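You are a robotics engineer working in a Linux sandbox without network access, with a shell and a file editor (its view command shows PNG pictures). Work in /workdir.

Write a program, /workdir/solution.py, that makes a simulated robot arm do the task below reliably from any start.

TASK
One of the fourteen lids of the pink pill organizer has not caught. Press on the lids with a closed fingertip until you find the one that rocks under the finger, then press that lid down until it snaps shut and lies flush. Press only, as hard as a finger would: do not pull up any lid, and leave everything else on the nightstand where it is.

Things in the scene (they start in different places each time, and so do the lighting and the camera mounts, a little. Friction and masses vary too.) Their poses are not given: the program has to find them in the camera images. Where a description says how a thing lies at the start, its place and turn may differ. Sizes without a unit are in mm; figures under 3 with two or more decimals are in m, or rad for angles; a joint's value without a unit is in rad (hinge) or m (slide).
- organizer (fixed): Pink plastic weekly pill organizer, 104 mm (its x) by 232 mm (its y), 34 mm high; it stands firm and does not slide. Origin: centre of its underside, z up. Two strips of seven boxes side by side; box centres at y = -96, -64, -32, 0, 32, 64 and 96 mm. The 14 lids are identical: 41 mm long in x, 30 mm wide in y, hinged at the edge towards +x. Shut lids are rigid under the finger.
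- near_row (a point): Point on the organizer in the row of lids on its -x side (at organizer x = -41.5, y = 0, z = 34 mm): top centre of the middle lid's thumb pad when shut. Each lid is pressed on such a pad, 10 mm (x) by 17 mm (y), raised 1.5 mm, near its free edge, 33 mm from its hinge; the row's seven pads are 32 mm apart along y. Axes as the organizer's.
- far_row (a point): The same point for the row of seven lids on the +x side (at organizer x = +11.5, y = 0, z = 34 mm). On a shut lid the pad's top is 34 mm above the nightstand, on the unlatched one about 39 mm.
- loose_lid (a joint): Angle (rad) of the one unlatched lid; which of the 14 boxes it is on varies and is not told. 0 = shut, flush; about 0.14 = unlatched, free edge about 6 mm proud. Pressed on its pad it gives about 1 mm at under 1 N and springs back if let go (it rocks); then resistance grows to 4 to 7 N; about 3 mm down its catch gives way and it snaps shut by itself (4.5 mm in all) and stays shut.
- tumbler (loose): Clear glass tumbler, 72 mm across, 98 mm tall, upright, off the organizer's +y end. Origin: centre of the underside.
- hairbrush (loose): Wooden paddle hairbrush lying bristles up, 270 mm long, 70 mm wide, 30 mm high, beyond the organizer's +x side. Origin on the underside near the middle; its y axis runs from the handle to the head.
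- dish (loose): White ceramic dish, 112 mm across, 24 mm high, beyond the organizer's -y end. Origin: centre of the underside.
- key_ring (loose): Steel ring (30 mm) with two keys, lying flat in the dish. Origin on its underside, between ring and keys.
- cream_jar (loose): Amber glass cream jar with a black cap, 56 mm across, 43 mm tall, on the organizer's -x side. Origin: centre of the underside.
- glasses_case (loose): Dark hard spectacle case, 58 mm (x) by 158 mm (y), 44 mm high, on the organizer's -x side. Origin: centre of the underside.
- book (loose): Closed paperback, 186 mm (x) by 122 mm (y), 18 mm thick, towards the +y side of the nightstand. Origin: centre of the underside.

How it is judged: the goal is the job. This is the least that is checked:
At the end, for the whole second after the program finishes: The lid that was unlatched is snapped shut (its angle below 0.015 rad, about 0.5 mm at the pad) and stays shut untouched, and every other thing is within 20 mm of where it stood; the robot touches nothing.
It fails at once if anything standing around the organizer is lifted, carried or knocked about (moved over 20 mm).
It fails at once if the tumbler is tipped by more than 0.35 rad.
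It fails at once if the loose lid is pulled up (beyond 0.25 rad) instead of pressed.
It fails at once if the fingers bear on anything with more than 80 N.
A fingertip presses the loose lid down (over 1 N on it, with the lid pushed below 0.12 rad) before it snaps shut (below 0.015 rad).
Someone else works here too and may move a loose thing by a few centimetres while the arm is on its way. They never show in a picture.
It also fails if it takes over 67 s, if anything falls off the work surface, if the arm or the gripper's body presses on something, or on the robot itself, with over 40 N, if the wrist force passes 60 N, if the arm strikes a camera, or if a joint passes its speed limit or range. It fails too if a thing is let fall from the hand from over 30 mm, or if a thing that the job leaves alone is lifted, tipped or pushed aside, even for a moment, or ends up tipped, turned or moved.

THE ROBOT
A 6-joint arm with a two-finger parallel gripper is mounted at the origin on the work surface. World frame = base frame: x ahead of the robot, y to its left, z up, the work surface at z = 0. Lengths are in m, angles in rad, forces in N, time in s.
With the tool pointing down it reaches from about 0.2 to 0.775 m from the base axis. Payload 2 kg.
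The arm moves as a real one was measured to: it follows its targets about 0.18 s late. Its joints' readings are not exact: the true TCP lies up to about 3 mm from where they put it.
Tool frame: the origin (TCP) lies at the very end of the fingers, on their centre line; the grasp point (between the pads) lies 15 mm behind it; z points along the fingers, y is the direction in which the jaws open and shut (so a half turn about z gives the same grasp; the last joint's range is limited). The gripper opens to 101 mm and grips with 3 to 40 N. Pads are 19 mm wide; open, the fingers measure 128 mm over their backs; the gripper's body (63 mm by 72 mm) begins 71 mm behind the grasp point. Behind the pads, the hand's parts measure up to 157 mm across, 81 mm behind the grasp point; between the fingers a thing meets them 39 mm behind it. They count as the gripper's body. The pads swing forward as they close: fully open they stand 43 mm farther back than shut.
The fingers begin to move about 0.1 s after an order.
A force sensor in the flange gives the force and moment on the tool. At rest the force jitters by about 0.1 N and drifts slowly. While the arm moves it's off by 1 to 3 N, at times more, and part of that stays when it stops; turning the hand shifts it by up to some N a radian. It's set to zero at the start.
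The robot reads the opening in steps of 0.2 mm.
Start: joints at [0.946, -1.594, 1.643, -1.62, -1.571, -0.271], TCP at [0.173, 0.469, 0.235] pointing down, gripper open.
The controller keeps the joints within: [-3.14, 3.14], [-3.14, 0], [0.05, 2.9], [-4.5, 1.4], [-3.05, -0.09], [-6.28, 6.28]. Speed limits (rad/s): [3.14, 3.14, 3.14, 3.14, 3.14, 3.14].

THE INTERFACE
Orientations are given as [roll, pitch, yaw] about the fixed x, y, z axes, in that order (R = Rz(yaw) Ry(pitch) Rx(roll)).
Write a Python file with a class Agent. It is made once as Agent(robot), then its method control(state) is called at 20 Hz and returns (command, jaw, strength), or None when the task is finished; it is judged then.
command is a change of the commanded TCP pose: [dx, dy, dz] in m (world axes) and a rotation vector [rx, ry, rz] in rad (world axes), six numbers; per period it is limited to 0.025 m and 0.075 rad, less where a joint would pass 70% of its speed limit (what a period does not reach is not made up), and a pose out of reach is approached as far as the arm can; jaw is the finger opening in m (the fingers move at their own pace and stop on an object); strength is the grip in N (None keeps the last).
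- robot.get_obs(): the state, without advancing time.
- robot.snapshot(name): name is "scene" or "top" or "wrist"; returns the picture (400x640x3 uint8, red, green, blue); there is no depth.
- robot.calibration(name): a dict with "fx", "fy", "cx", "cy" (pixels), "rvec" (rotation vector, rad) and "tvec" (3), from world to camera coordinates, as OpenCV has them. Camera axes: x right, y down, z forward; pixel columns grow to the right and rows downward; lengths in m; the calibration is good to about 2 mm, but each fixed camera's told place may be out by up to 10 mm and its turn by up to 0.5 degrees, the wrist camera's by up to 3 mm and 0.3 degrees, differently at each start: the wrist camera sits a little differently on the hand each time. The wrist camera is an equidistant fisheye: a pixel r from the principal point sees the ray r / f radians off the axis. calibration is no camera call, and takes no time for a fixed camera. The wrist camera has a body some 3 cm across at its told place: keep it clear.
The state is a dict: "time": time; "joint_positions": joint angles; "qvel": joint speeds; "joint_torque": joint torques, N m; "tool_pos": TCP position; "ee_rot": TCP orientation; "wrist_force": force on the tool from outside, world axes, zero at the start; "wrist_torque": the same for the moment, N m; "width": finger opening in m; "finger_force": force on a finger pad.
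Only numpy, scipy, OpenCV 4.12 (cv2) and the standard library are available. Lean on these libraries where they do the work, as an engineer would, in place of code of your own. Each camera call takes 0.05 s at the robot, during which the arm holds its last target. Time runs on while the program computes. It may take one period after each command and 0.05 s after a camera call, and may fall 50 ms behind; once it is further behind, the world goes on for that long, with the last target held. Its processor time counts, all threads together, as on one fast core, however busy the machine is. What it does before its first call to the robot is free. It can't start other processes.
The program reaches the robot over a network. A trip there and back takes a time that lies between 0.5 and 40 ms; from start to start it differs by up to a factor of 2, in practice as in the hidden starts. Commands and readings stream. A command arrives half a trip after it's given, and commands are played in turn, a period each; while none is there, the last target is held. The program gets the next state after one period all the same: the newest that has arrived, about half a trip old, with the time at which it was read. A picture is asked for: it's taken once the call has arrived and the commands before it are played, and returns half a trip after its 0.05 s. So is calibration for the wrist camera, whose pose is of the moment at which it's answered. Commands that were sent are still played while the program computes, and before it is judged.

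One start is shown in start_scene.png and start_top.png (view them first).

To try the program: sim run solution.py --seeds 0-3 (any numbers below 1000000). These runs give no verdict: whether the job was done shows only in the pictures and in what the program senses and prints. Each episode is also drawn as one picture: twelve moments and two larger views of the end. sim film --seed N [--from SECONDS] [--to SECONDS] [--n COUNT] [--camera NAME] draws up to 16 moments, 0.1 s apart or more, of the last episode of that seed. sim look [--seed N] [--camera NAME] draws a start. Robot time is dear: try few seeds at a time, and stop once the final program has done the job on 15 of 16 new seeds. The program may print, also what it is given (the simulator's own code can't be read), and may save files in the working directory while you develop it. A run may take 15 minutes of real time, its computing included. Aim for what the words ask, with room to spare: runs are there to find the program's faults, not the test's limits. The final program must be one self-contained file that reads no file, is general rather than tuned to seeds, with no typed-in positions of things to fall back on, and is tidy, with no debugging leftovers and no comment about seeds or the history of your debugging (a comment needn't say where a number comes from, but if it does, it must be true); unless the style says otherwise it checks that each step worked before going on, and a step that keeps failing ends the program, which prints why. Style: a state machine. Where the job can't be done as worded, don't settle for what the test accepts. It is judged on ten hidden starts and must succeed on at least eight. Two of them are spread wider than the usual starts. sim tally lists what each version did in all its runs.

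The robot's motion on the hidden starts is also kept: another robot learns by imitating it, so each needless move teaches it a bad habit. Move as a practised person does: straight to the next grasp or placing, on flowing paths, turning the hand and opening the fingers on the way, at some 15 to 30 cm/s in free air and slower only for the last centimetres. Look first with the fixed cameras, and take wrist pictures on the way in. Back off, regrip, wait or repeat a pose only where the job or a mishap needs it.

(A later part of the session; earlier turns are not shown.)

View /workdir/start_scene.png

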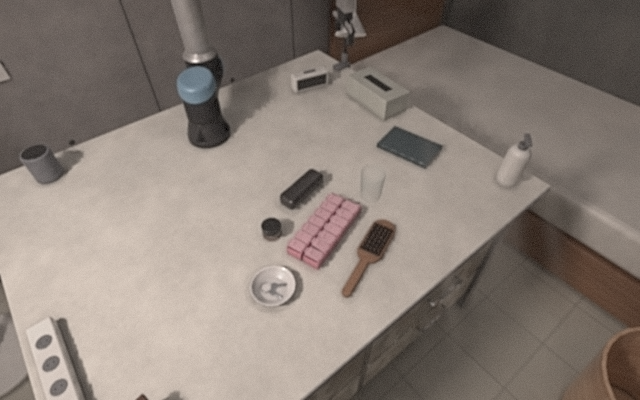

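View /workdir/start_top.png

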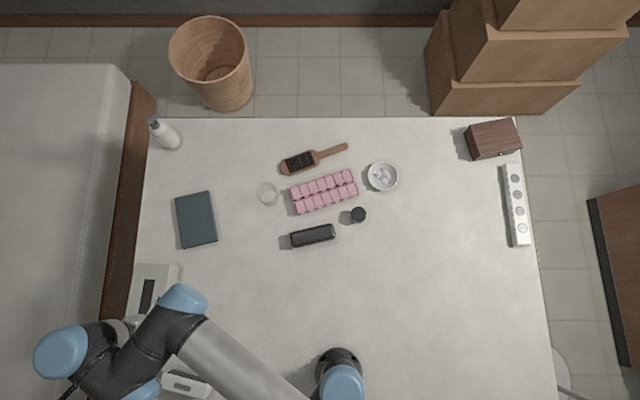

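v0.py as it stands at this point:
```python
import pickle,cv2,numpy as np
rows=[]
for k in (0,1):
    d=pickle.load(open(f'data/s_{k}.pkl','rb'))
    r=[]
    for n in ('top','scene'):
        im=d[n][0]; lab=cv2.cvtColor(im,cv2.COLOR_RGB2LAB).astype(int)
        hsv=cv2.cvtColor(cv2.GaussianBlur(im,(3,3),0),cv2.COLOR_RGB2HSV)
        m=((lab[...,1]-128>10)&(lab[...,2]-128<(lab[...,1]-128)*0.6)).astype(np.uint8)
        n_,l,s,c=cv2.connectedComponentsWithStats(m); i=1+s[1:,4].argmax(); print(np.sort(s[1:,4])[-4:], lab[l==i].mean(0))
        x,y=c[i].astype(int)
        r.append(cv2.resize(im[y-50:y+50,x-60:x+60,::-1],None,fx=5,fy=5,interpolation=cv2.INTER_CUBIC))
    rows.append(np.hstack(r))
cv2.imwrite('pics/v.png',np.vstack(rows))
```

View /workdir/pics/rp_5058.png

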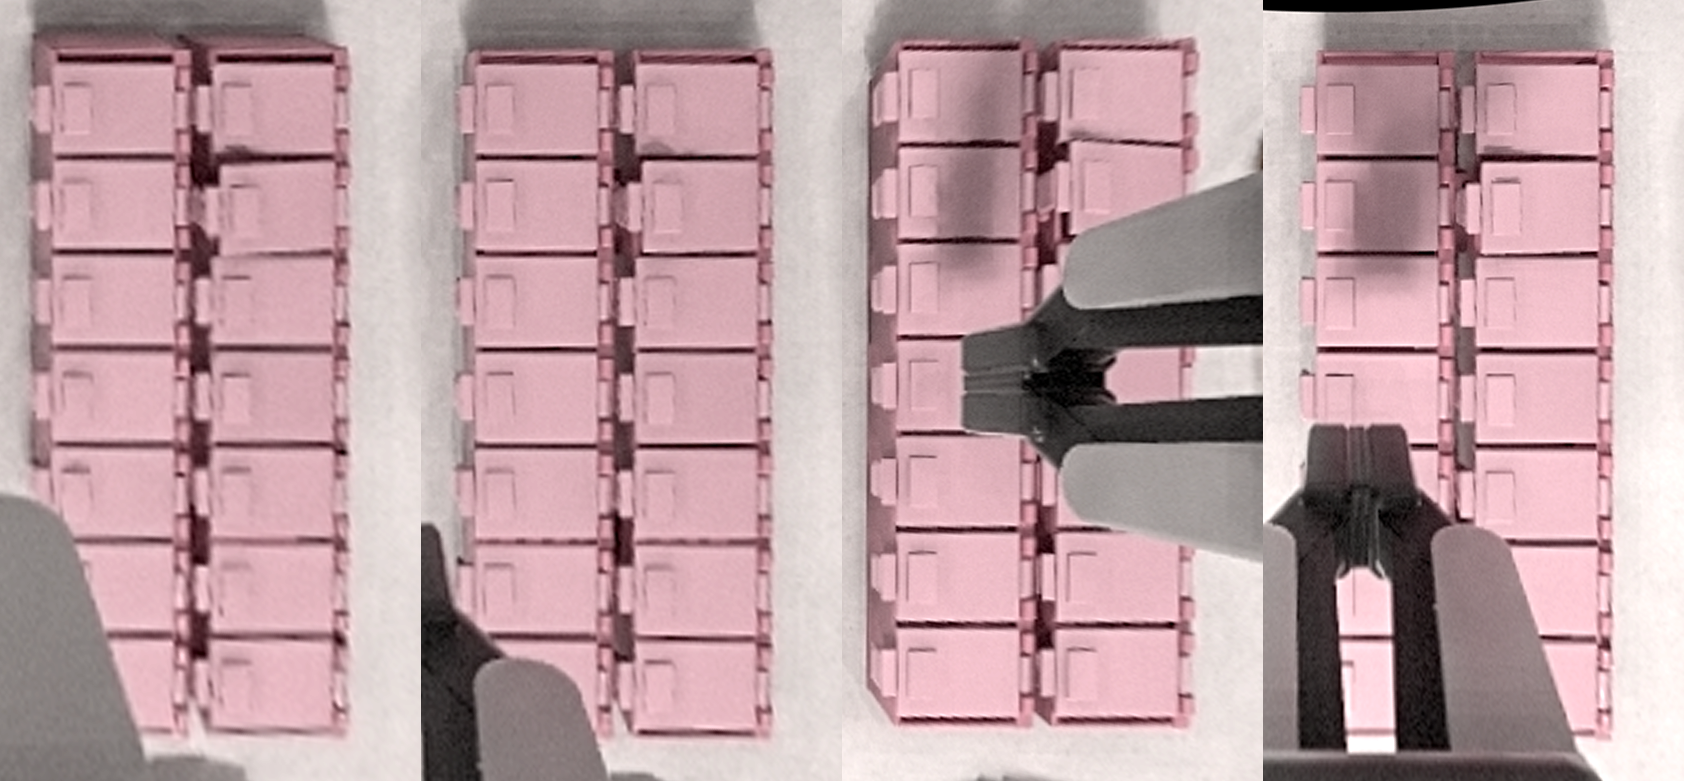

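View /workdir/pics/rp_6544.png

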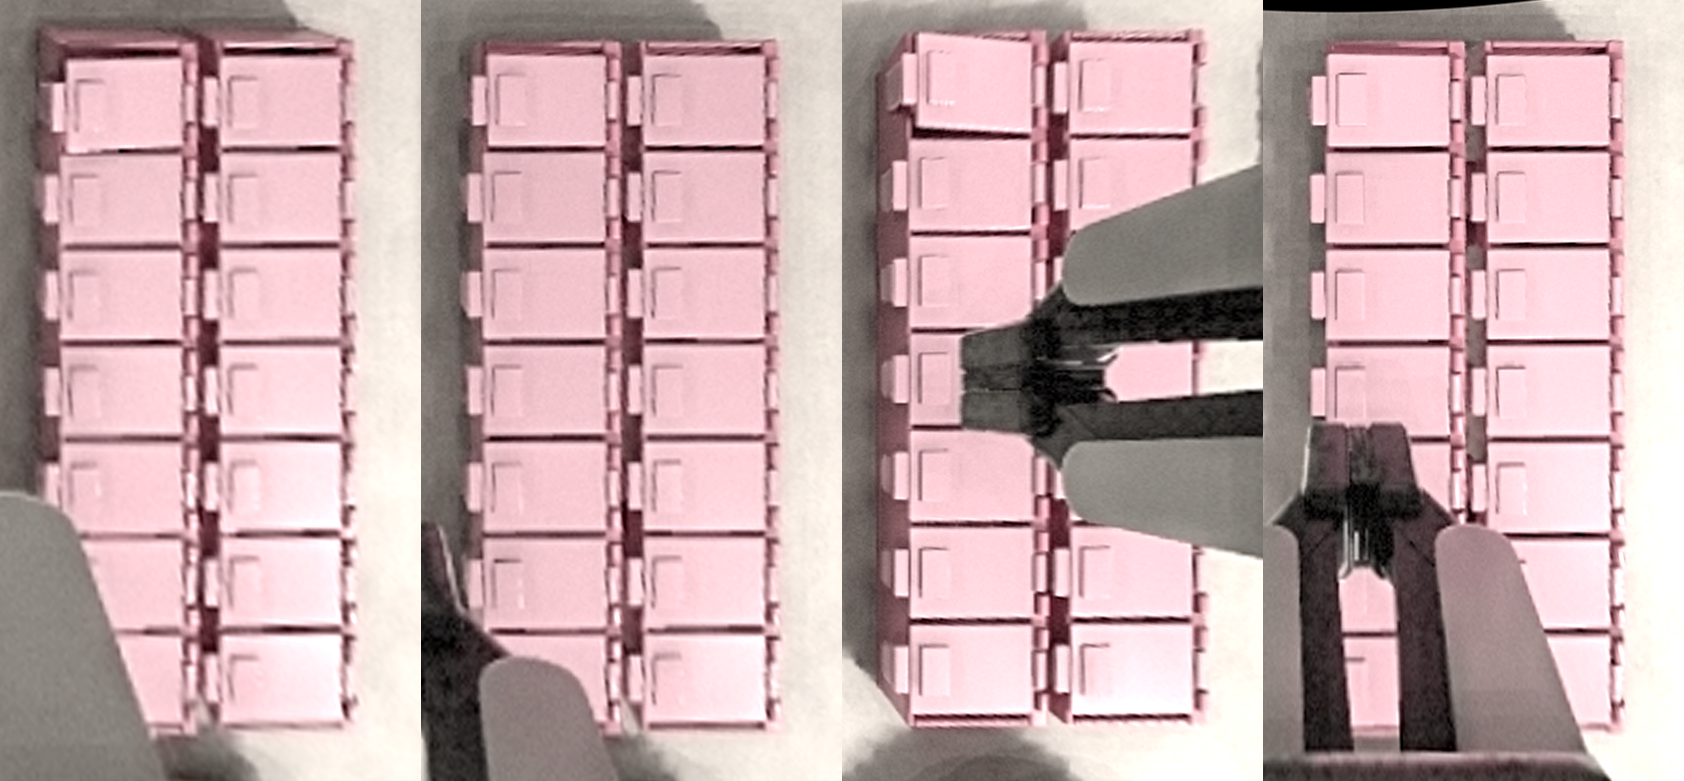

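```bash
cd /workdir; cat > vis.py <<'E'
import pickle,cv2,numpy as np
from scipy.spatial.transform import Rotation as Ro
d=pickle.load(open('data/s_0.pkl','rb'));c=d['wrist'][1];st=d['st']
Rt=Ro.from_euler('xyz',st['ee_rot']).as_matrix();Rc=cv2.Rodrigues(c['rvec'])[0];C=-Rc.T@c['tvec']
Rct=Rc@Rt;ct=Rt.T@(C-st['tool_pos']);print(ct)
HAND=np.array([(294,200),(364,200),(372,236),(406,244),(420,314),(478,380),(482,400),(190,400),(196,376),(242,314),(256,244),(286,236)])
m=np.ones((400,640),np.uint8);cv2.fillPoly(m,[HAND],0)
def vis(org,p,yaw):
    Rt=Ro.from_euler('xyz',[np.pi,0,yaw]).as_matrix();R=Rct@Rt.T;C=p+Rt@ct;out=[]
    for x in(-41.5,11.5):
        for y in range(-96,97,32):
            L=np.array([[x+a,y+b] for a in(-14,15) for b in(-17,17)])*1e-3
            W=np.c_[org[:2]+L@np.array([[np.cos(org[2]),np.sin(org[2])],[-np.sin(org[2]),np.cos(org[2])]]),[.033]*4]
            Q=(W-C)@R.T;r=np.hypot(Q[:,0],Q[:,1]);k=np.arctan2(r,Q[:,2])/r*c['fx'];u=c['cx']+k*Q[:,0];v=c['cy']+k*Q[:,1]
            ok=(u>0).all() and (u<639).all() and (v>0).all() and (v<399).all() and m[v.astype(int),u.astype(int)].all()
            out.append(ok)
    return np.array(out)
S=st['tool_pos']
for z in(.15,.18):
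  for dl in (None,.3,.6):
    print('z',z,'delta',dl)
    for D in(.3,.26,.22,.18,.14):
        r=[]
        for x in(.47,.57,.68):
            for y in(-.17,0,.17):
                for th in(-.8,-.4,0,.4,.8):
                    h=np.array([x,y])-S[:2];h/=np.linalg.norm(h)
                    yaw=1.217 if dl is None else np.arctan2(h[1],h[0])+np.pi/2+dl
                    r.append(vis(np.array([x,y,th]),np.r_[np.array([x,y])-D*h,z],yaw).sum())
        print(D,min(r),np.round(np.mean(r),1),np.mean(np.array(r)==14).round(2))
E
python3 vis.py
```

```text
[ 0.08854654 -0.00326825 -0.17327756]
z 0.15 delta None
0.3 9 13.5 0.76
0.26 9 13.2 0.67
0.22 7 12.6 0.44
0.18 7 11.4 0.31
0.14 5 10.0 0.16
z 0.15 delta 0.3
0.3 14 14.0 1.0
0.26 14 14.0 1.0
0.22 14 14.0 1.0
0.18 12 13.7 0.73
0.14 10 12.4 0.33
z 0.15 delta 0.6
0.3 13 13.7 0.67
0.26 12 13.2 0.38
0.22 11 12.3 0.22
0.18 9 10.8 0.02
0.14 7 8.8 0.0
z 0.18 delta None
0.3 10 13.5 0.76
0.26 9 13.2 0.67
0.22 8 12.6 0.56
0.18 7 11.5 0.36
0.14 6 10.3 0.16
z 0.18 delta 0.3
0.3 14 14.0 1.0
0.26 14 14.0 1.0
0.22 14 14.0 1.0
0.18 12 13.7 0.73
0.14 10 12.7 0.4
z 0.18 delta 0.6
0.3 13 13.9 0.89
0.26 13 13.4 0.42
0.22 11 12.5 0.27
0.18 9 10.5 0.0
0.14 8 9.0 0.0
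```

```bash
cd /workdir; cat > solution.py <<'E'
"""Find the unlatched lid of the pill organizer and press it shut with the closed fingertips.

The fixed cameras locate the organizer. Wrist pictures taken on the way in refine its pose and
rank the lids by how proud they stand. The lids are then pressed in that order until one gives
under the finger and snaps shut.

    LOCATE -> APPROACH -> REACH -> PRESS -> WITHDRAW -> DONE
                            ^--------'  (rigid lid: on to the next)
"""
import cv2
import numpy as np
from scipy.spatial.transform import Rotation

cv2.setNumThreads(1)

DT = 0.05

# Organizer, in its own frame.
SIZE = np.array([0.104, 0.232])
PADS = np.array([(x, 0.032 * j) for x in (-0.0415, 0.0115) for j in range(-3, 4)])
PER_ROW = 7
PAD_TO_HINGE = 0.033
LID_LENGTH, LID_WIDTH = 0.041, 0.030
TAB_LENGTH, TAB_WIDTH = 0.005, 0.016
LID_Z, PAD_Z = 0.0325, 0.034
LOOSE_ANGLE = 0.14

# Outline of the closed hand in the wrist picture, with a margin (pixels).
HAND_OUTLINE = np.array([(294, 200), (364, 200), (372, 236), (406, 244), (420, 314), (478, 380),
                         (482, 400), (190, 400), (196, 376), (242, 314), (256, 244), (286, 236)])

# Free motion.
SPEED, ACCEL, TURN_RATE = 0.26, 0.6, 1.1
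LOOK_Z = 0.155                    # clears the tumbler
LOOK_RANGES = (0.26, 0.20)        # distances from the organizer at which wrist pictures are taken
LOOK_SKEW = 0.3                   # turn of the hand that keeps the organizer beside the fingers
PICTURE_AGE = 0.05                # of a wrist picture when its call returns
START_Z = 0.0455                  # above the loose lid's pad, allowing for the arm's height error
HOP_Z = 0.058
WITHDRAW_Z = 0.10

# Pressing.
HEIGHT_ERROR = 0.0035
FEEL_SPEED, PRESS_SPEED, SEAT_SPEED = 0.005, 0.003, 0.0012
CATCH_FORCE = 2.5                 # least resistance of the catch, and least drop when it gives
FORCE_LIMIT = 11.0
MAX_LATERAL_ERROR = 0.004


class Failure(Exception):
    """A step did not work and nothing is left to try."""


def turn(angle):
    c, s = np.cos(angle), np.sin(angle)
    return np.array([[c, -s], [s, c]])


def place(pose, points):
    """World points for points (..., 3) of an organizer standing at pose (x, y, yaw)."""
    return np.concatenate([points[..., :2] @ turn(pose[2]).T + pose[:2], points[..., 2:]], axis=-1)


def pinkness(rgb):
    """Share of the red channel by which red exceeds green, where the hue is pink, not orange."""
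    r, g, b = cv2.split(rgb.astype(np.float32))
    return np.where(g - b < 0.3 * (r - g), (r - g) / (r + 10), 0).astype(np.float32)


def white_balanced(rgb):
    """The picture scaled so that its prevailing colour, the nightstand's, is neutral."""
    sample = rgb[::8, ::8].reshape(-1, 3) + 1.0
    tint = np.median(sample / sample[:, 1:2], axis=0)
    return cv2.transform(rgb, np.diag(1 / tint))


# ---------------------------------------------------------------------------------------- vision

def locate_organizer(rgb, calibration):
    """Organizer pose (x, y, yaw) from a fixed camera, or None if no pink patch has its size."""
    rotation = cv2.Rodrigues(np.asarray(calibration["rvec"], float))[0]
    eye = -rotation.T @ np.asarray(calibration["tvec"], float)
    mask = pinkness(white_balanced(cv2.GaussianBlur(rgb, (3, 3), 0))) > 0.09
    mask = cv2.morphologyEx(mask.astype(np.uint8), cv2.MORPH_CLOSE, np.ones((3, 3), np.uint8))
    mask = cv2.morphologyEx(mask, cv2.MORPH_OPEN, np.ones((3, 3), np.uint8))
    best, least_misfit = None, 0.06
    for outline in cv2.findContours(mask, cv2.RETR_EXTERNAL, cv2.CHAIN_APPROX_NONE)[0]:
        if len(outline) < 60:
            continue
        u, v = outline[:, 0].T
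        rays = np.c_[(u - calibration["cx"]) / calibration["fx"],
                     (v - calibration["cy"]) / calibration["fy"], np.ones(len(u))] @ rotation
        points = eye[:2] + rays[:, :2] * (0.7 * LID_Z - eye[2]) / rays[:, 2:]
        centre, sides, degrees = cv2.minAreaRect(points.astype(np.float32))
        misfit = np.abs(np.sort(sides) - SIZE).sum()
        if misfit < least_misfit:
            yaw = np.radians(degrees) + (np.pi / 2 if sides[0] > sides[1] else 0)
            yaw = (yaw + np.pi / 2) % np.pi - np.pi / 2     # the hinges lie away from the robot
            best, least_misfit = np.array([*centre, yaw]), misfit
    return best


class WristView:
    """A wrist picture and the camera's pose, to be sampled at world points."""

    def __init__(self, rgb, calibration, rotation, eye):
        self.rgb, self.calibration = white_balanced(rgb), calibration
        self.rotation, self.eye = rotation, eye
        self.clear = cv2.fillPoly(np.ones(rgb.shape[:2], np.uint8), [HAND_OUTLINE], 0)

    def sample(self, points):
        """Colours at a grid of world points, and where they are in view."""
        c = self.calibration
        q = ((points - self.eye) @ self.rotation.T).astype(np.float32)
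        radius = np.hypot(q[..., 0], q[..., 1]) + np.float32(1e-9)
        gain = np.arctan2(radius, q[..., 2]) / radius
        u = (c["cx"] + c["fx"] * gain * q[..., 0]).astype(np.float32)
        v = (c["cy"] + c["fy"] * gain * q[..., 1]).astype(np.float32)
        return cv2.remap(self.rgb, u, v, cv2.INTER_LINEAR), cv2.remap(self.clear, u, v, cv2.INTER_NEAREST)


class LidModel:
    """Matches the pattern of the fourteen lids to wrist pictures."""

    CELL = 0.001                  # size of a pixel of the plan view
    HALF = np.array([64, 124])    # half size of the pattern, in cells
    SEARCH = 36                   # cells by which the first guess may be out

    def __init__(self):
        self.plan_points = self._grid(self.HALF + self.SEARCH)
        x, y = np.abs(self._grid(self.HALF)[..., 0]), None
        grid = self._grid(self.HALF)
        self.pattern = np.zeros(grid.shape[:2], np.float32)
        for pad in PADS:
            edge = pad[0] + PAD_TO_HINGE - LID_LENGTH
            for x, length, width in ((edge + LID_LENGTH / 2, LID_LENGTH, LID_WIDTH),
                                     (edge - TAB_LENGTH / 2, TAB_LENGTH, TAB_WIDTH)):
                inside = (np.array([length, width]) / 2 - np.abs(grid[..., :2] - (x, pad[1]))) / self.CELL
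                self.pattern += np.clip(inside + 0.5, 0, 1).prod(axis=-1)

        # The free end of every lid, shut and raised: its edges, tab and thumb pad.
        along, across = np.meshgrid(np.arange(0.022, 0.0485, self.CELL), np.arange(-0.017, 0.0175, self.CELL))
        self.patch_shape = along.shape
        self.patch_points = np.concatenate([
            np.dstack([pad[0] + PAD_TO_HINGE - along * np.cos(angle), pad[1] + across, LID_Z + along * np.sin(angle)])
            for angle in (0, LOOSE_ANGLE) for pad in PADS])

    def _grid(self, half):
        x, y = np.meshgrid(*(np.arange(-n, n + 1) * self.CELL for n in half))
        return np.dstack([x, y, np.full_like(x, LID_Z)])

    def register(self, view, guess):
        """The organizer's pose, or None if the pattern is not found. Corrects the view's height."""
        rgb, clear = view.sample(place(guess, self.plan_points))
        green = rgb[..., 1].astype(np.float32) * (pinkness(cv2.blur(rgb, (3, 3))) > 0.07)
        level = cv2.blur(cv2.morphologyEx(cv2.blur(green, (3, 3)), cv2.MORPH_CLOSE, np.ones((13, 13))), (5, 5))
        lids = np.clip((green / (level + 1) - 0.6) / 0.35, 0, 1) * clear
        corner = cv2.minMaxLoc(cv2.matchTemplate(lids, self.pattern, cv2.TM_CCOEFF_NORMED))[3]
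        warp = np.float32([[1, 0, corner[0]], [0, 1, corner[1]]])
        try:
            for blur in (9, 3):
                match, warp = cv2.findTransformECC(self.pattern, lids, warp, cv2.MOTION_AFFINE,
                                                   (cv2.TERM_CRITERIA_COUNT, 6, 0), clear, blur)
        except cv2.error:
            return None
        stretch = np.hypot(*warp[:, 1])
        self.debug = (rgb, lids, warp, match, stretch)
        if match < 0.7 or abs(stretch - 1) > 0.06:
            return None
        shift = (warp @ [*self.HALF, 1] - self.HALF - self.SEARCH) * self.CELL
        centre = guess[:2] + turn(guess[2]) @ shift
        view.eye = np.r_[centre + (view.eye[:2] - centre) / stretch, LID_Z + (view.eye[2] - LID_Z) / stretch]
        return np.array([*centre, guess[2] + np.arctan2(-warp[0, 1], warp[1, 1])])

    def proudness(self, view, pose):
        """Per lid, how much more it looks like its neighbours if taken as raised than as shut."""
        rgb, clear = view.sample(place(pose, self.patch_points))
        patches = np.log(rgb[..., 1].astype(np.float32) + 20).reshape(-1, *self.patch_shape)
        patches = np.array([cv2.GaussianBlur(p, (0, 0), 0.7) - cv2.GaussianBlur(p, (0, 0), 3) for p in patches])
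        patches = patches.reshape(2, len(PADS), -1)
        patches /= np.linalg.norm(patches, axis=2, keepdims=True) + 1e-6
        seen = clear.reshape(2, len(PADS), -1).mean(axis=(0, 2)) > 0.95
        score = np.full(len(PADS), np.nan)
        for lid in np.flatnonzero(seen):
            others = [k for k in np.flatnonzero(seen) if k != lid and k // PER_ROW == lid // PER_ROW]
            if len(others) >= 3:
                typical = np.median(patches[0, sorted(others, key=lambda k: abs(k - lid))[:4]], axis=0)
                score[lid] = (patches[1, lid] - patches[0, lid]) @ typical / np.linalg.norm(typical)
        return score


# ---------------------------------------------------------------------------------------- motion

class Path:
    """A Bezier curve through hand poses (x, y, z, yaw), timed within the speed limits."""

    def __init__(self, controls, start_speed, end_speed):
        u = np.linspace(0, 1, 200)[:, None]
        points = np.array(controls, float)[:, None, :]
        while len(points) > 1:
            points = (1 - u) * points[:-1] + u * points[1:]
        self.points = points[0]
        steps = np.diff(self.points, axis=0)
        length = np.linalg.norm(steps[:, :3], axis=1) + 1e-9
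        bend = np.linalg.norm(np.gradient(steps[:, :3] / length[:, None], axis=0), axis=1)
        limit = np.minimum(TURN_RATE * length / (np.abs(steps[:, 3]) + 1e-9), np.sqrt(ACCEL * length / (bend + 1e-9)))
        speed = np.r_[start_speed, np.minimum(limit, SPEED)[1:], end_speed]
        for i in range(len(length)):
            speed[i + 1] = min(speed[i + 1], np.sqrt(speed[i] ** 2 + 2 * ACCEL * length[i]))
        for i in reversed(range(len(length))):
            speed[i] = min(speed[i], np.sqrt(speed[i + 1] ** 2 + 2 * ACCEL * length[i]))
        self.times = np.r_[0, np.cumsum(2 * length / (speed[:-1] + speed[1:]))]
        self.clock = 0.0

    @property
    def finished(self):
        return self.clock >= self.times[-1]

    def advance(self):
        self.clock += DT
        return np.array([np.interp(self.clock, self.times, axis) for axis in self.points.T])
E
cat > v3.py <<'E'
import pickle,cv2,numpy as np,glob,time
from solution import *
M=LidModel();np.set_printoptions(precision=2,suppress=True,linewidth=200)
rows=[]
for f in sorted(glob.glob('data/p_*')):
    org,pics,log=pickle.load(open(f,'rb'));print(f,org)
    g=[locate_organizer(p[1],p[2]) for p in pics[:2]];print(np.array(g)*1e3);r=[]
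    for n,im,c,st in pics[2:]:
        R=cv2.Rodrigues(c['rvec'])[0];t=time.process_time();v=WristView(im,c,R,-R.T@c['tvec']);p=M.register(v,g[0]);t1=time.process_time()
        if p is None: print(None,M.debug[3:]);continue
        s=M.proudness(v,p);print(p*1e3,np.array(M.debug[3:]),round(t1-t,3),round(time.process_time()-t1,3),s)
        r.append(M.debug[1]*255)
    rows.append(np.hstack(r[:5]))
cv2.imwrite('pics/v.png',np.vstack(rows))
E
python3 v3.py
```

View /workdir/pics/v.png

```text
data/p_5058.pkl [ 0.51 -0.04  0.14]
[[508.07 -43.1  135.52]
 [497.81 -40.37 152.49]]
[504.08 -46.46 138.67] [0.84 1.  ] 0.072 0.01 [  nan   nan   nan -1.16 -1.01 -0.64 -0.28 -0.88 -0.91 -0.92 -0.91 -0.62  0.44 -0.42]
[505.14 -46.71 138.31] [0.9 1. ] 0.065 0.009 [  nan   nan   nan -0.93 -0.57 -0.16 -0.02 -0.94 -0.99 -0.85 -0.85 -0.45  0.12 -0.24]
[501.58 -14.55 143.72] [0.94 1.  ] 0.064 0.008 [  nan   nan -0.57 -0.43 -0.13 -0.13   nan   nan   nan -0.56 -0.3   0.05 -0.01   nan]
[503.95 -41.48 138.39] [0.85 1.01] 0.064 0.007 [-0.87 -0.88   nan   nan   nan -0.85 -1.02   nan   nan   nan   nan   nan   nan   nan]
[504.24 -42.1  137.88] [0.86 1.01] 0.063 0.007 [-0.82 -0.98   nan   nan   nan -0.92 -1.06   nan   nan   nan   nan   nan   nan   nan]
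[501.34 -15.81 140.71] [0.76 0.96] 0.065 0.008 [  nan   nan   nan   nan   nan   nan   nan   nan   nan  0.49  0.01 -0.15 -0.03   nan]
[501.25 -16.12 141.5 ] [0.8  0.96] 0.064 0.007 [  nan   nan   nan   nan   nan   nan   nan   nan   nan  0.53  0.07  0.01 -0.03   nan]
data/p_5905.pkl [0.59 0.12 0.65]
[[592.44 122.61 647.43]
 [610.22 104.89 661.45]]
[601.74 111.68 652.46] [0.85 1.01] 0.063 0.008 [  nan   nan   nan   nan   nan   nan   nan -0.81 -0.98 -0.79  0.61 -0.83 -0.87 -0.68]
[602.49 112.04 650.98] [0.89 1.01] 0.062 0.009 [  nan   nan   nan -1.03 -0.77 -0.14 -0.02 -0.74 -1.12 -0.61  0.55 -0.63 -0.61 -0.31]
None (0.757721670776834, np.float32(0.9266446))
[600.88 114.5  662.88] [0.82 1.03] 0.064 0.008 [-0.04 -0.21 -0.1    nan   nan -0.22  0.01   nan   nan   nan   nan   nan   nan   nan]
[603.03 113.8  654.22] [0.87 1.01] 0.064 0.008 [-1.07 -1.12 -0.75   nan   nan -0.84 -1.     nan   nan   nan   nan   nan   nan   nan]
[584.52 136.1  655.32] [0.7  0.94] 0.065 0.009 [  nan   nan   nan  0.02 -0.15  0.06 -0.05   nan   nan  0.32  0.04 -0.17 -0.12 -0.09]
None (0.708118914461777, np.float32(0.92834115))
data/p_6544.pkl [ 0.65 -0.07 -0.65]
[[ 656.33  -64.59 -653.1 ]
 [ 652.24  -64.19 -621.53]]
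[ 654.09  -68.44 -649.07] [0.84 1.  ] 0.051 0.007 [  nan   nan   nan -1.03 -0.85 -0.49  0.26 -1.   -1.07 -1.1  -1.08 -0.96 -0.86 -0.63]
[ 655.29  -68.86 -649.29] [0.88 1.01] 0.045 0.007 [  nan   nan -0.93 -0.87 -0.45 -0.17  0.12 -1.08 -1.16 -0.95 -0.86 -0.7  -0.5  -0.48]
[ 675.87  -43.95 -644.12] [0.92 1.01] 0.044 0.006 [  nan   nan -0.6  -0.17 -0.01  0.03   nan   nan   nan -0.55 -0.32 -0.09 -0.09   nan]
[ 658.47  -65.32 -648.  ] [0.81 1.02] 0.044 0.005 [-0.63 -0.68   nan   nan   nan -0.59 -0.02   nan   nan   nan   nan   nan   nan   nan]
[ 658.76  -66.29 -648.3 ] [0.82 1.02] 0.046 0.005 [-0.81 -0.69   nan   nan   nan -1.03  0.11   nan   nan   nan   nan   nan   nan   nan]
[ 675.14  -45.12 -651.28] [0.76 0.96] 0.047 0.008 [  nan   nan   nan   nan   nan   nan   nan   nan   nan  0.41  0.36 -0.32 -0.22   nan]
[ 675.81  -44.75 -651.33] [0.85 1.  ] 0.046 0.006 [  nan   nan   nan   nan   nan   nan   nan   nan   nan -0.92 -0.79 -0.59 -0.24   nan]
[ WARN:0@2.268] global loadsave.cpp:1063 imwrite_ Unsupported depth image for selected encoder is fallbacked to CV_8U.
```

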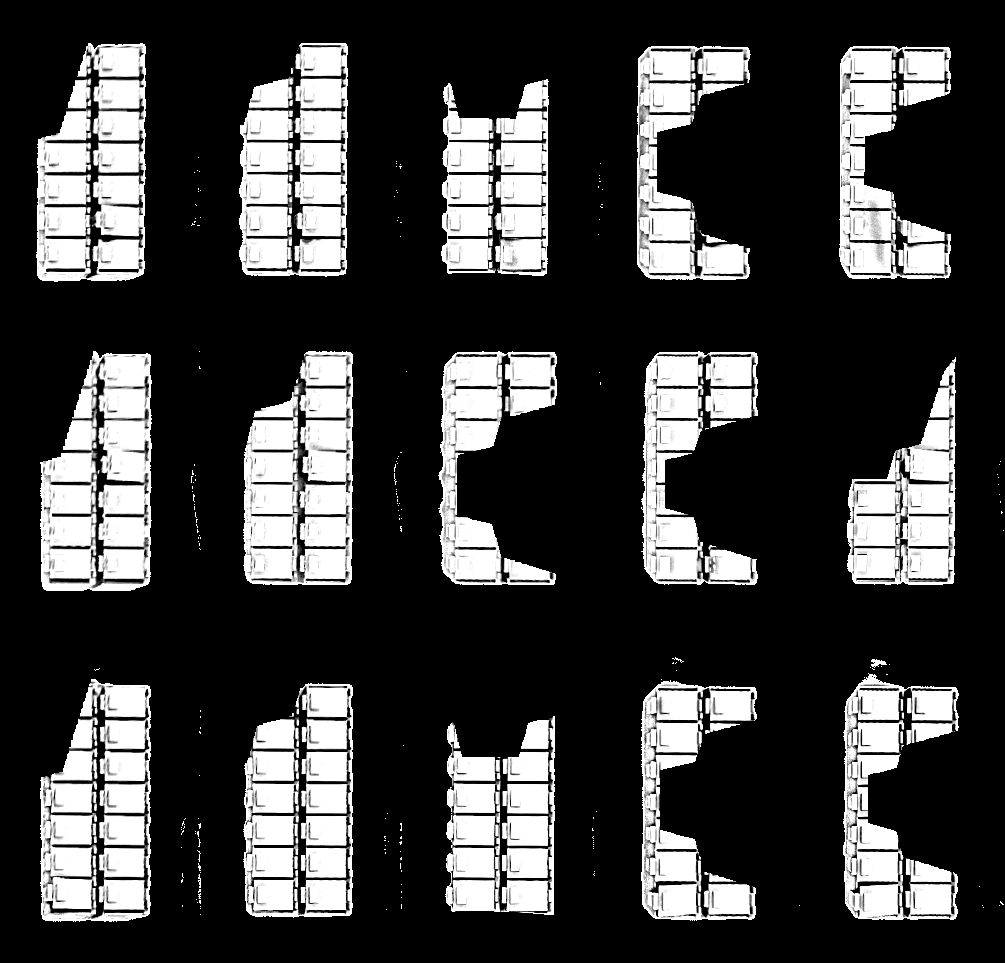

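```bash
cd /workdir; cat >> solution.py <<'E'


class Press:
    """One slow press on a lid: chooses the speed and reads the lid's answer from force and height."""

    def __init__(self, shut_z):
        # Highest reading at which the finger can meet a shut lid.
        self.floor = PAD_Z + HEIGHT_ERROR if shut_z is None else shut_z + 0.0006
        self.heights, self.forces = [], []
        self.zero = None
        self.peak = 0.0
        self.snapped = False
        self.rigid = False

    def feel(self, height, force):
        self.heights.append(height)
        self.forces.append(force)
        if len(self.forces) < 6:
            return
        if self.peak < 1.5:
            self.zero = np.median(self.forces[-24:-1])
        load = force - self.zero
        if self.snapped:
            self.rigid = force - np.median(self.forces[-6:-1]) > 2.5
        elif self.peak > CATCH_FORCE and load < self.peak - CATCH_FORCE:
            self.snapped = True
        self.peak = max(self.peak, load) if load > 1.5 or self.peak > CATCH_FORCE else 0
        if load > FORCE_LIMIT:
            self.rigid = True

    def speed(self, target_z):
        return FEEL_SPEED if target_z > self.floor and not self.snapped else SEAT_SPEED


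class Agent:
    def __init__(self, robot):
        self.model = LidModel()
        self.robot = robot
        self.states = {"LOCATE": self.locate, "APPROACH": self.approach, "REACH": self.reach,
                       "PRESS": self.press, "WITHDRAW": self.withdraw}
        self.machine = self.run()
        self.history = []
        self.state = None
        self.target = None                    # commanded hand pose (x, y, z, yaw)
        self.velocity = np.zeros(4)
        self.organizer = None
        self.scores = []
        self.queue = []                       # lids still to press, likeliest first
        self.shut_z = None                    # height reading on a shut lid, once one was touched

    def control(self, state):
        self.record(state)
        if self.target is None:
            self.target = self.history[-1][1:].copy()
        goal = next(self.machine, None)
        if goal is None:
            return None
        step, self.target = goal - self.target, goal
        self.velocity = step / DT
        return np.r_[step[:3], 0, 0, step[3]], 0.0, 20.0

    def record(self, state):
        self.state = state
        yaw = state["ee_rot"][2]
        if self.history:
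            yaw = np.unwrap([self.history[-1][4], yaw])[1]
        self.history.append(np.r_[state["time"], state["tool_pos"], yaw])

    def run(self):
        """The state machine. Each state yields one hand pose per period and returns the next state."""
        name = "LOCATE"
        try:
            while name != "DONE":
                name = yield from self.states[name]()
        except Failure as failure:
            print(f"stopped in {name}: {failure}")
            if self.target[2] < WITHDRAW_Z:
                yield from self.withdraw()

    def follow(self, path):
        while not path.finished:
            yield path.advance()

    def pad_pose(self, lid, z):
        """Hand pose over a lid's pad, with the hand's narrow side towards the row."""
        return np.r_[place(self.organizer, np.r_[PADS[lid], z]), self.organizer[2] + np.pi / 2]

    def locate(self):
        self.wrist = self.robot.calibration("wrist")
        camera = cv2.Rodrigues(np.asarray(self.wrist["rvec"], float))[0]
        hand = Rotation.from_euler("xyz", self.state["ee_rot"]).as_matrix()
        self.mount_rotation = camera @ hand
        self.mount_offset = hand.T @ (-camera.T @ self.wrist["tvec"] - self.state["tool_pos"])
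        for name in ("top", "scene", "top", "scene"):
            self.organizer = locate_organizer(self.robot.snapshot(name), self.robot.calibration(name))
            if self.organizer is not None:
                return "APPROACH"
            yield self.target
        raise Failure("neither fixed camera shows the organizer")

    def wrist_view(self):
        rgb = self.robot.snapshot("wrist")
        self.record(self.robot.get_obs())
        log = np.array(self.history[-4:])
        pose = np.array([np.interp(log[-1, 0] - PICTURE_AGE, log[:, 0], axis) for axis in log.T[1:]])
        hand = Rotation.from_euler("xyz", [np.pi, 0, pose[3]]).as_matrix()
        return WristView(rgb, self.wrist, self.mount_rotation @ hand.T, pose[:3] + hand @ self.mount_offset)

    def approach(self):
        start, centre = self.target, self.organizer[:2]
        heading = np.arctan2(*(centre - start[:2])[::-1])
        yaw = np.clip(heading + np.pi / 2 + LOOK_SKEW, *sorted([start[3], self.organizer[2] + np.pi / 2]))
        inward = turn(yaw - np.pi / 2 - LOOK_SKEW)[:, 0]
        end = np.r_[centre - 0.1 * inward, LOOK_Z, yaw]
        path = Path([start, np.r_[centre - 0.33 * inward, LOOK_Z, yaw], end], 0, 0)
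        for distance in LOOK_RANGES:
            while np.linalg.norm(self.state["tool_pos"][:2] - centre) > distance and not path.finished:
                yield path.advance()
            view = self.wrist_view()
            pose = self.model.register(view, self.organizer)
            if pose is not None:
                self.organizer = pose
                self.scores.append(self.model.proudness(view, pose))
        if not self.scores:
            raise Failure("no lids")
        self.queue = list(np.argsort(-np.nan_to_num(np.nanmean(self.scores, axis=0))))
        return "REACH"

    def reach(self):
        goal = self.pad_pose(self.queue[0], START_Z)
        above = np.r_[goal[:2], max(self.target[2] - 0.02, HOP_Z), goal[3]]
        speed = np.linalg.norm(self.velocity[:3])
        yield from self.follow(Path([self.target, self.target + 0.15 * self.velocity, above, above, goal], speed, FEEL_SPEED))
        return "PRESS"

    def press(self):
        press = Press(self.shut_z)
        while not press.rigid:
            if self.target[2] < PAD_Z - 2 * HEIGHT_ERROR:
                raise Failure("no lid under the finger")
            yield self.target - (0, 0, press.speed(self.target[2]) * DT, 0)
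            press.feel(self.state["tool_pos"][2], self.state["wrist_force"][2])
        print(self.queue[0], press.snapped, press.peak)
        return "WITHDRAW"

    def withdraw(self):
        goal = np.r_[self.target[:2], WITHDRAW_Z, self.target[3]]
        yield from self.follow(Path([self.target, goal], 0, 0))
        while self.state["tool_pos"][2] < WITHDRAW_Z - 0.01:
            yield self.target
        return "DONE"
E
sed -i '/x, y = np.abs(self._grid/d; s/cv2.morphologyEx(cv2.blur(green, (3, 3)), cv2.MORPH_CLOSE, np.ones((13, 13)))/cv2.dilate(cv2.blur(green, (3, 3)), np.ones((17, 17)))/' solution.py
cat > tail.py <<'E'

import pickle as _pk, time as _t
_A=Agent
class _R:
    def __init__(s,r): s.r=r; s.pics=[]; s.cal={}
    def snapshot(s,n):
        a=s.r.get_obs(); im=s.r.snapshot(n); s.pics.append((n,im,a,s.r.get_obs())); return im
    def calibration(s,n):
        s.cal[n]=s.r.calibration(n); return s.cal[n]
    def get_obs(s): return s.r.get_obs()
class Agent(_A):
    def __init__(s,r):
        super().__init__(_R(r)); s.log=[]
    def control(s,st):
        c=super().control(st); s.log.append((st,s.target.copy()))
        if c is None:
            s.robot.snapshot('wrist')
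            np.set_printoptions(precision=2,suppress=True,linewidth=200)
            name='%d_%d'%(_t.time()%1e6,abs(s.organizer[0]*1e4))
            print(name,s.organizer*1e3); print(np.array(s.scores))
            _pk.dump(dict(org=s.organizer,pics=s.robot.pics,cal=s.robot.cal,log=s.log,mr=s.mount_rotation,mo=s.mount_offset,hist=s.history,scores=s.scores),open(f'/workdir/data/r_{name}.pkl','wb'))
        return c
E
cat solution.py tail.py > dev.py; sim run dev.py --seeds 0-3
```

```text
seed 0: ran (9.93 s)
  peaks (forces smoothed over 0.04 s; joint_speed as a share of its limit): {'wrist_N': 33.9, 'joint_speed': 0.19}
  printed:
    6 True 11.149088864835074
    215488_6545 [ 654.53  -68.25 -649.25]
    [[-0.84 -1.14 -1.13 -1.05 -0.81 -0.61  0.41 -0.85 -1.07 -1.05 -1.07 -0.94 -0.77 -0.62]
     [-0.84 -1.14 -1.1  -1.   -0.79 -0.6   0.27 -0.93 -1.06 -1.03 -0.96 -0.89 -0.71 -0.58]]
seed 1: ran (9.65 s)
  peaks (forces smoothed over 0.04 s; joint_speed as a share of its limit): {'wrist_N': 34.59, 'joint_speed': 0.4}
  printed:
    10 True 11.481988500142933
    215487_6014 [601.48 112.01 656.12]
    [[-0.75 -1.   -1.14 -1.11 -1.15 -1.12 -1.06 -1.07 -0.74 -0.78  0.77 -0.96 -0.96 -0.86]
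     [-0.83 -1.06 -1.1  -1.17 -1.2  -1.08 -0.99 -0.74 -0.8  -0.61  0.72 -0.94 -0.96 -0.85]]
seed 2: ran (9.4 s)
  peaks (forces smoothed over 0.04 s; joint_speed as a share of its limit): {'wrist_N': 31.33, 'joint_speed': 0.31}
  printed:
    12 True 4.28211569185081
    215492_5046 [504.65 -49.22 142.88]
    [[-0.87 -1.07 -1.22 -1.28 -1.29 -1.26 -1.15 -0.83 -0.95 -1.04 -1.05 -0.86  0.54 -0.77]
     [-1.03 -1.25 -1.35 -1.33 -1.26 -1.11 -0.89 -0.84 -1.11 -1.07 -1.2  -0.86  0.5  -0.65]]
seed 3: ran (9.32 s)
  peaks (forces smoothed over 0.04 s; joint_speed as a share of its limit): {'wrist_N': 33.15, 'joint_speed': 0.41}
  printed:
    10 True 7.447509458027063
    215490_5409 [540.94  64.31 359.7 ]
    [[-0.96 -1.1  -1.26 -1.33 -1.35 -1.21 -1.08 -0.88 -0.88 -0.8   0.69 -1.09 -1.09 -0.91]
     [-1.04 -1.15 -1.25 -1.24 -1.23 -1.11 -0.9  -0.71 -0.65 -0.61  0.43 -1.02 -0.89 -0.63]]
seed 0 drawn, picture: /workdir/pics/film_9_0.png
seed 1 drawn, picture: /workdir/pics/film_9_1.png
seed 2 drawn, picture: /workdir/pics/film_9_2.png
seed 3 drawn, picture: /workdir/pics/film_9_3.png
4 run
```

```bash
cd /workdir; python3 -c "import matplotlib; print(matplotlib.__version__)"; cat > plot.py <<'E'
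import pickle,cv2,numpy as np,glob,sys
fs=sorted(glob.glob('data/r_*'))[-int(sys.argv[1]):]
def panel(xs,ys,xr,yr,title):
    W,H=520,260;im=np.full((H,W,3),255,np.uint8)
    tx=lambda x:((np.array(x)-xr[0])/(xr[1]-xr[0])*W);ty=lambda y:(H-(np.array(y)-yr[0])/(yr[1]-yr[0])*H)
    for x in np.arange(np.ceil(min(xr)),max(xr)): cv2.line(im,(int(tx(x)),0),(int(tx(x)),H),(230,)*3);cv2.putText(im,'%d'%x,(int(tx(x)),H-3),0,.35,(0,0,0))
    for y in np.arange(yr[0],yr[1],5): cv2.line(im,(0,int(ty(y))),(W,int(ty(y))),(230,)*3);cv2.putText(im,'%d'%y,(0,int(ty(y))),0,.35,(0,0,0))
    for x,y,c in zip(xs,ys,[(0,0,255),(0,160,0),(255,0,0),(0,0,0)]): cv2.polylines(im,[np.c_[tx(x),ty(y)].astype(np.int32)],0,c,1,cv2.LINE_AA)
    cv2.putText(im,title,(30,12),0,.45,(0,0,0));return im
rows=[]
for f in fs:
    d=pickle.load(open(f,'rb'));L=d['log'];t=np.array([s['time'] for s,_ in L]);F=np.array([s['wrist_force'] for s,_ in L]);P=np.array([s['tool_pos'] for s,_ in L])
    v=np.r_[0,np.linalg.norm(np.diff(P,axis=0),axis=1)/np.maximum(np.diff(t),1e-3)]
    rows.append(np.hstack([panel([t]*3,F.T,(0,t[-1]),(-10,20),f+' F(t)'),panel([P[:,2]*1e3]*3,F.T,(47,30),(-5,15),'F(z)'),panel([t,t],[v*100,P[:,2]*100],(0,t[-1]),(0,35),'v cm/s, z cm')]))
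cv2.imwrite('pics/v.png',np.vstack(rows))
E
python3 plot.py 4
```

View /workdir/pics/v.png

```text
Traceback (most recent call last):
  File "<string>", line 1, in <module>
    import matplotlib; print(matplotlib.__version__)
    ^^^^^^^^^^^^^^^^^
ModuleNotFoundError: No module named 'matplotlib'
```

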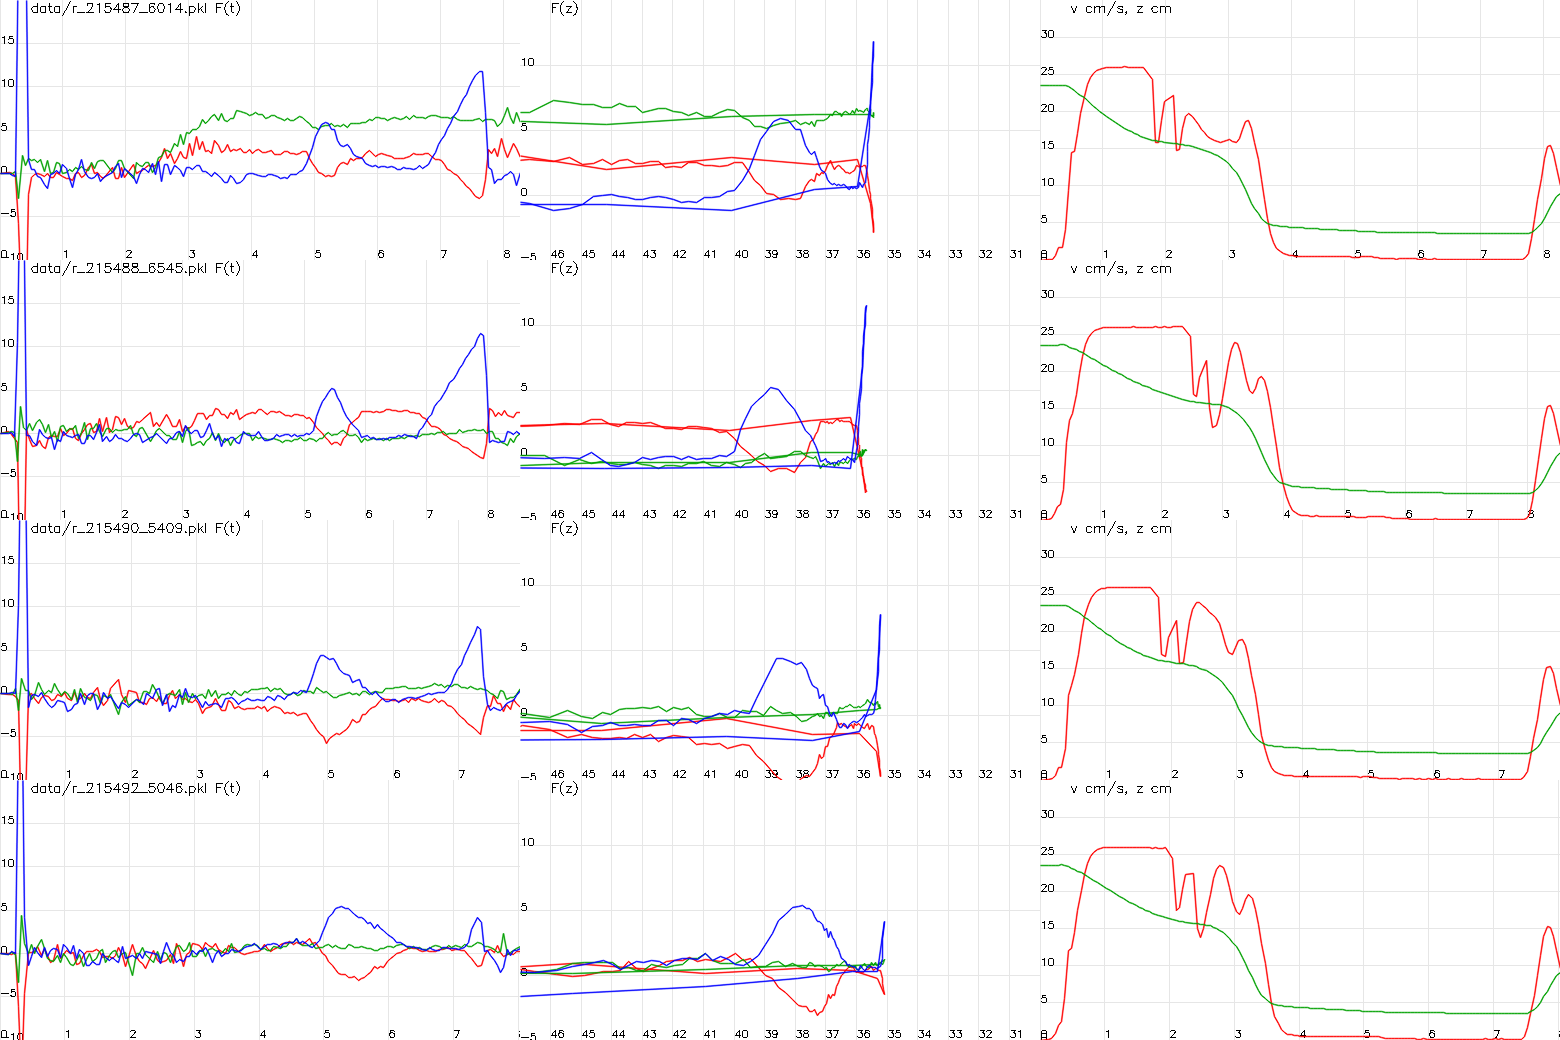

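```bash
cd /workdir; sim film --seed 1 --from 0 --to 0.8 --n 9 --camera wrist; sim film --seed 1 --from 0 --to 0.8 --n 4 --camera scene; python3 - <<'E'
import pickle,glob,numpy as np
d=pickle.load(open(sorted(glob.glob('data/r_*'))[0],'rb'))
for s,t in d['log'][:16]: print(round(s['time'],2),np.round(s['tool_pos']*1e3,1),np.round(s['wrist_force'],1),np.round(s['wrist_torque'],2),s['width'],s['finger_force'])
E
```

```text
picture: /workdir/pics/part_0_1.png
picture: /workdir/pics/part_1_1.png
0.0 [173.2 469.  235. ] [0. 0. 0.] [0.01 0.   0.  ] 0.10089000000000001 0.0
0.15 [173.2 469.  235. ] [ 0.1 -0.   0. ] [-0.  0. -0.] 0.10089000000000001 0.0
0.2 [173.3 469.  235. ] [-0.1 -0.  -0.2] [0.01 0.01 0.  ] 0.10089000000000001 0.0
0.25 [173.5 468.8 234.9] [-0.4  0.2 -0.4] [0.03 0.03 0.  ] 0.09956000000000001 0.0
0.3 [174.1 468.3 234.6] [-5.8 -2.8 26.4] [0.13 3.66 0.27] 0.09652000000000001 12.952105267904699
0.35 [174.2 468.4 235.4] [-18.4   2.1  29.8] [0.84 6.78 0.58] 0.09557 11.778032578295097
0.4 [175.5 466.9 234.9] [-20.3   0.9  31.2] [0.82 7.55 0.63] 0.09481 12.97150060068816
0.45 [178.8 463.9 233.4] [-2.4  1.7  1.7] [0.16 0.46 0.01] 0.09215000000000001 0.0
0.5 [183.7 459.5 230.3] [-0.5  1.4  0.4] [0.06 0.03 0.01] 0.08721000000000001 0.0
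0.55 [188.7 455.  227.6] [-0.1  1.6  0.5] [0.06 0.07 0.  ] 0.08132 0.0
0.6 [194.7 449.6 224.8] [-0.1  1.3 -0.4] [ 0.06  0.08 -0.  ] 0.07486000000000001 0.0
0.65 [201.7 443.5 221.6] [-0.1  1.6 -0.5] [0.06 0.05 0.01] 0.06764 0.0
0.7 [209.5 436.5 218.2] [-0.4  0.3 -1.3] [0.03 0.06 0.  ] 0.059660000000000005 0.0
0.75 [217.9 429.  214.6] [-0.   1.5 -1.8] [0.02 0.03 0.01] 0.05111 0.0
0.8 [226.7 421.3 210.9] [-0.4  0.  -0.1] [0.02 0.02 0.01] 0.04199 0.0
0.85 [235.7 413.3 207.3] [-0.5  0.1  0. ] [0.01 0.   0.  ] 0.03268 0.0
```

View /workdir/pics/part_0_1.png

View /workdir/pics/part_1_1.png

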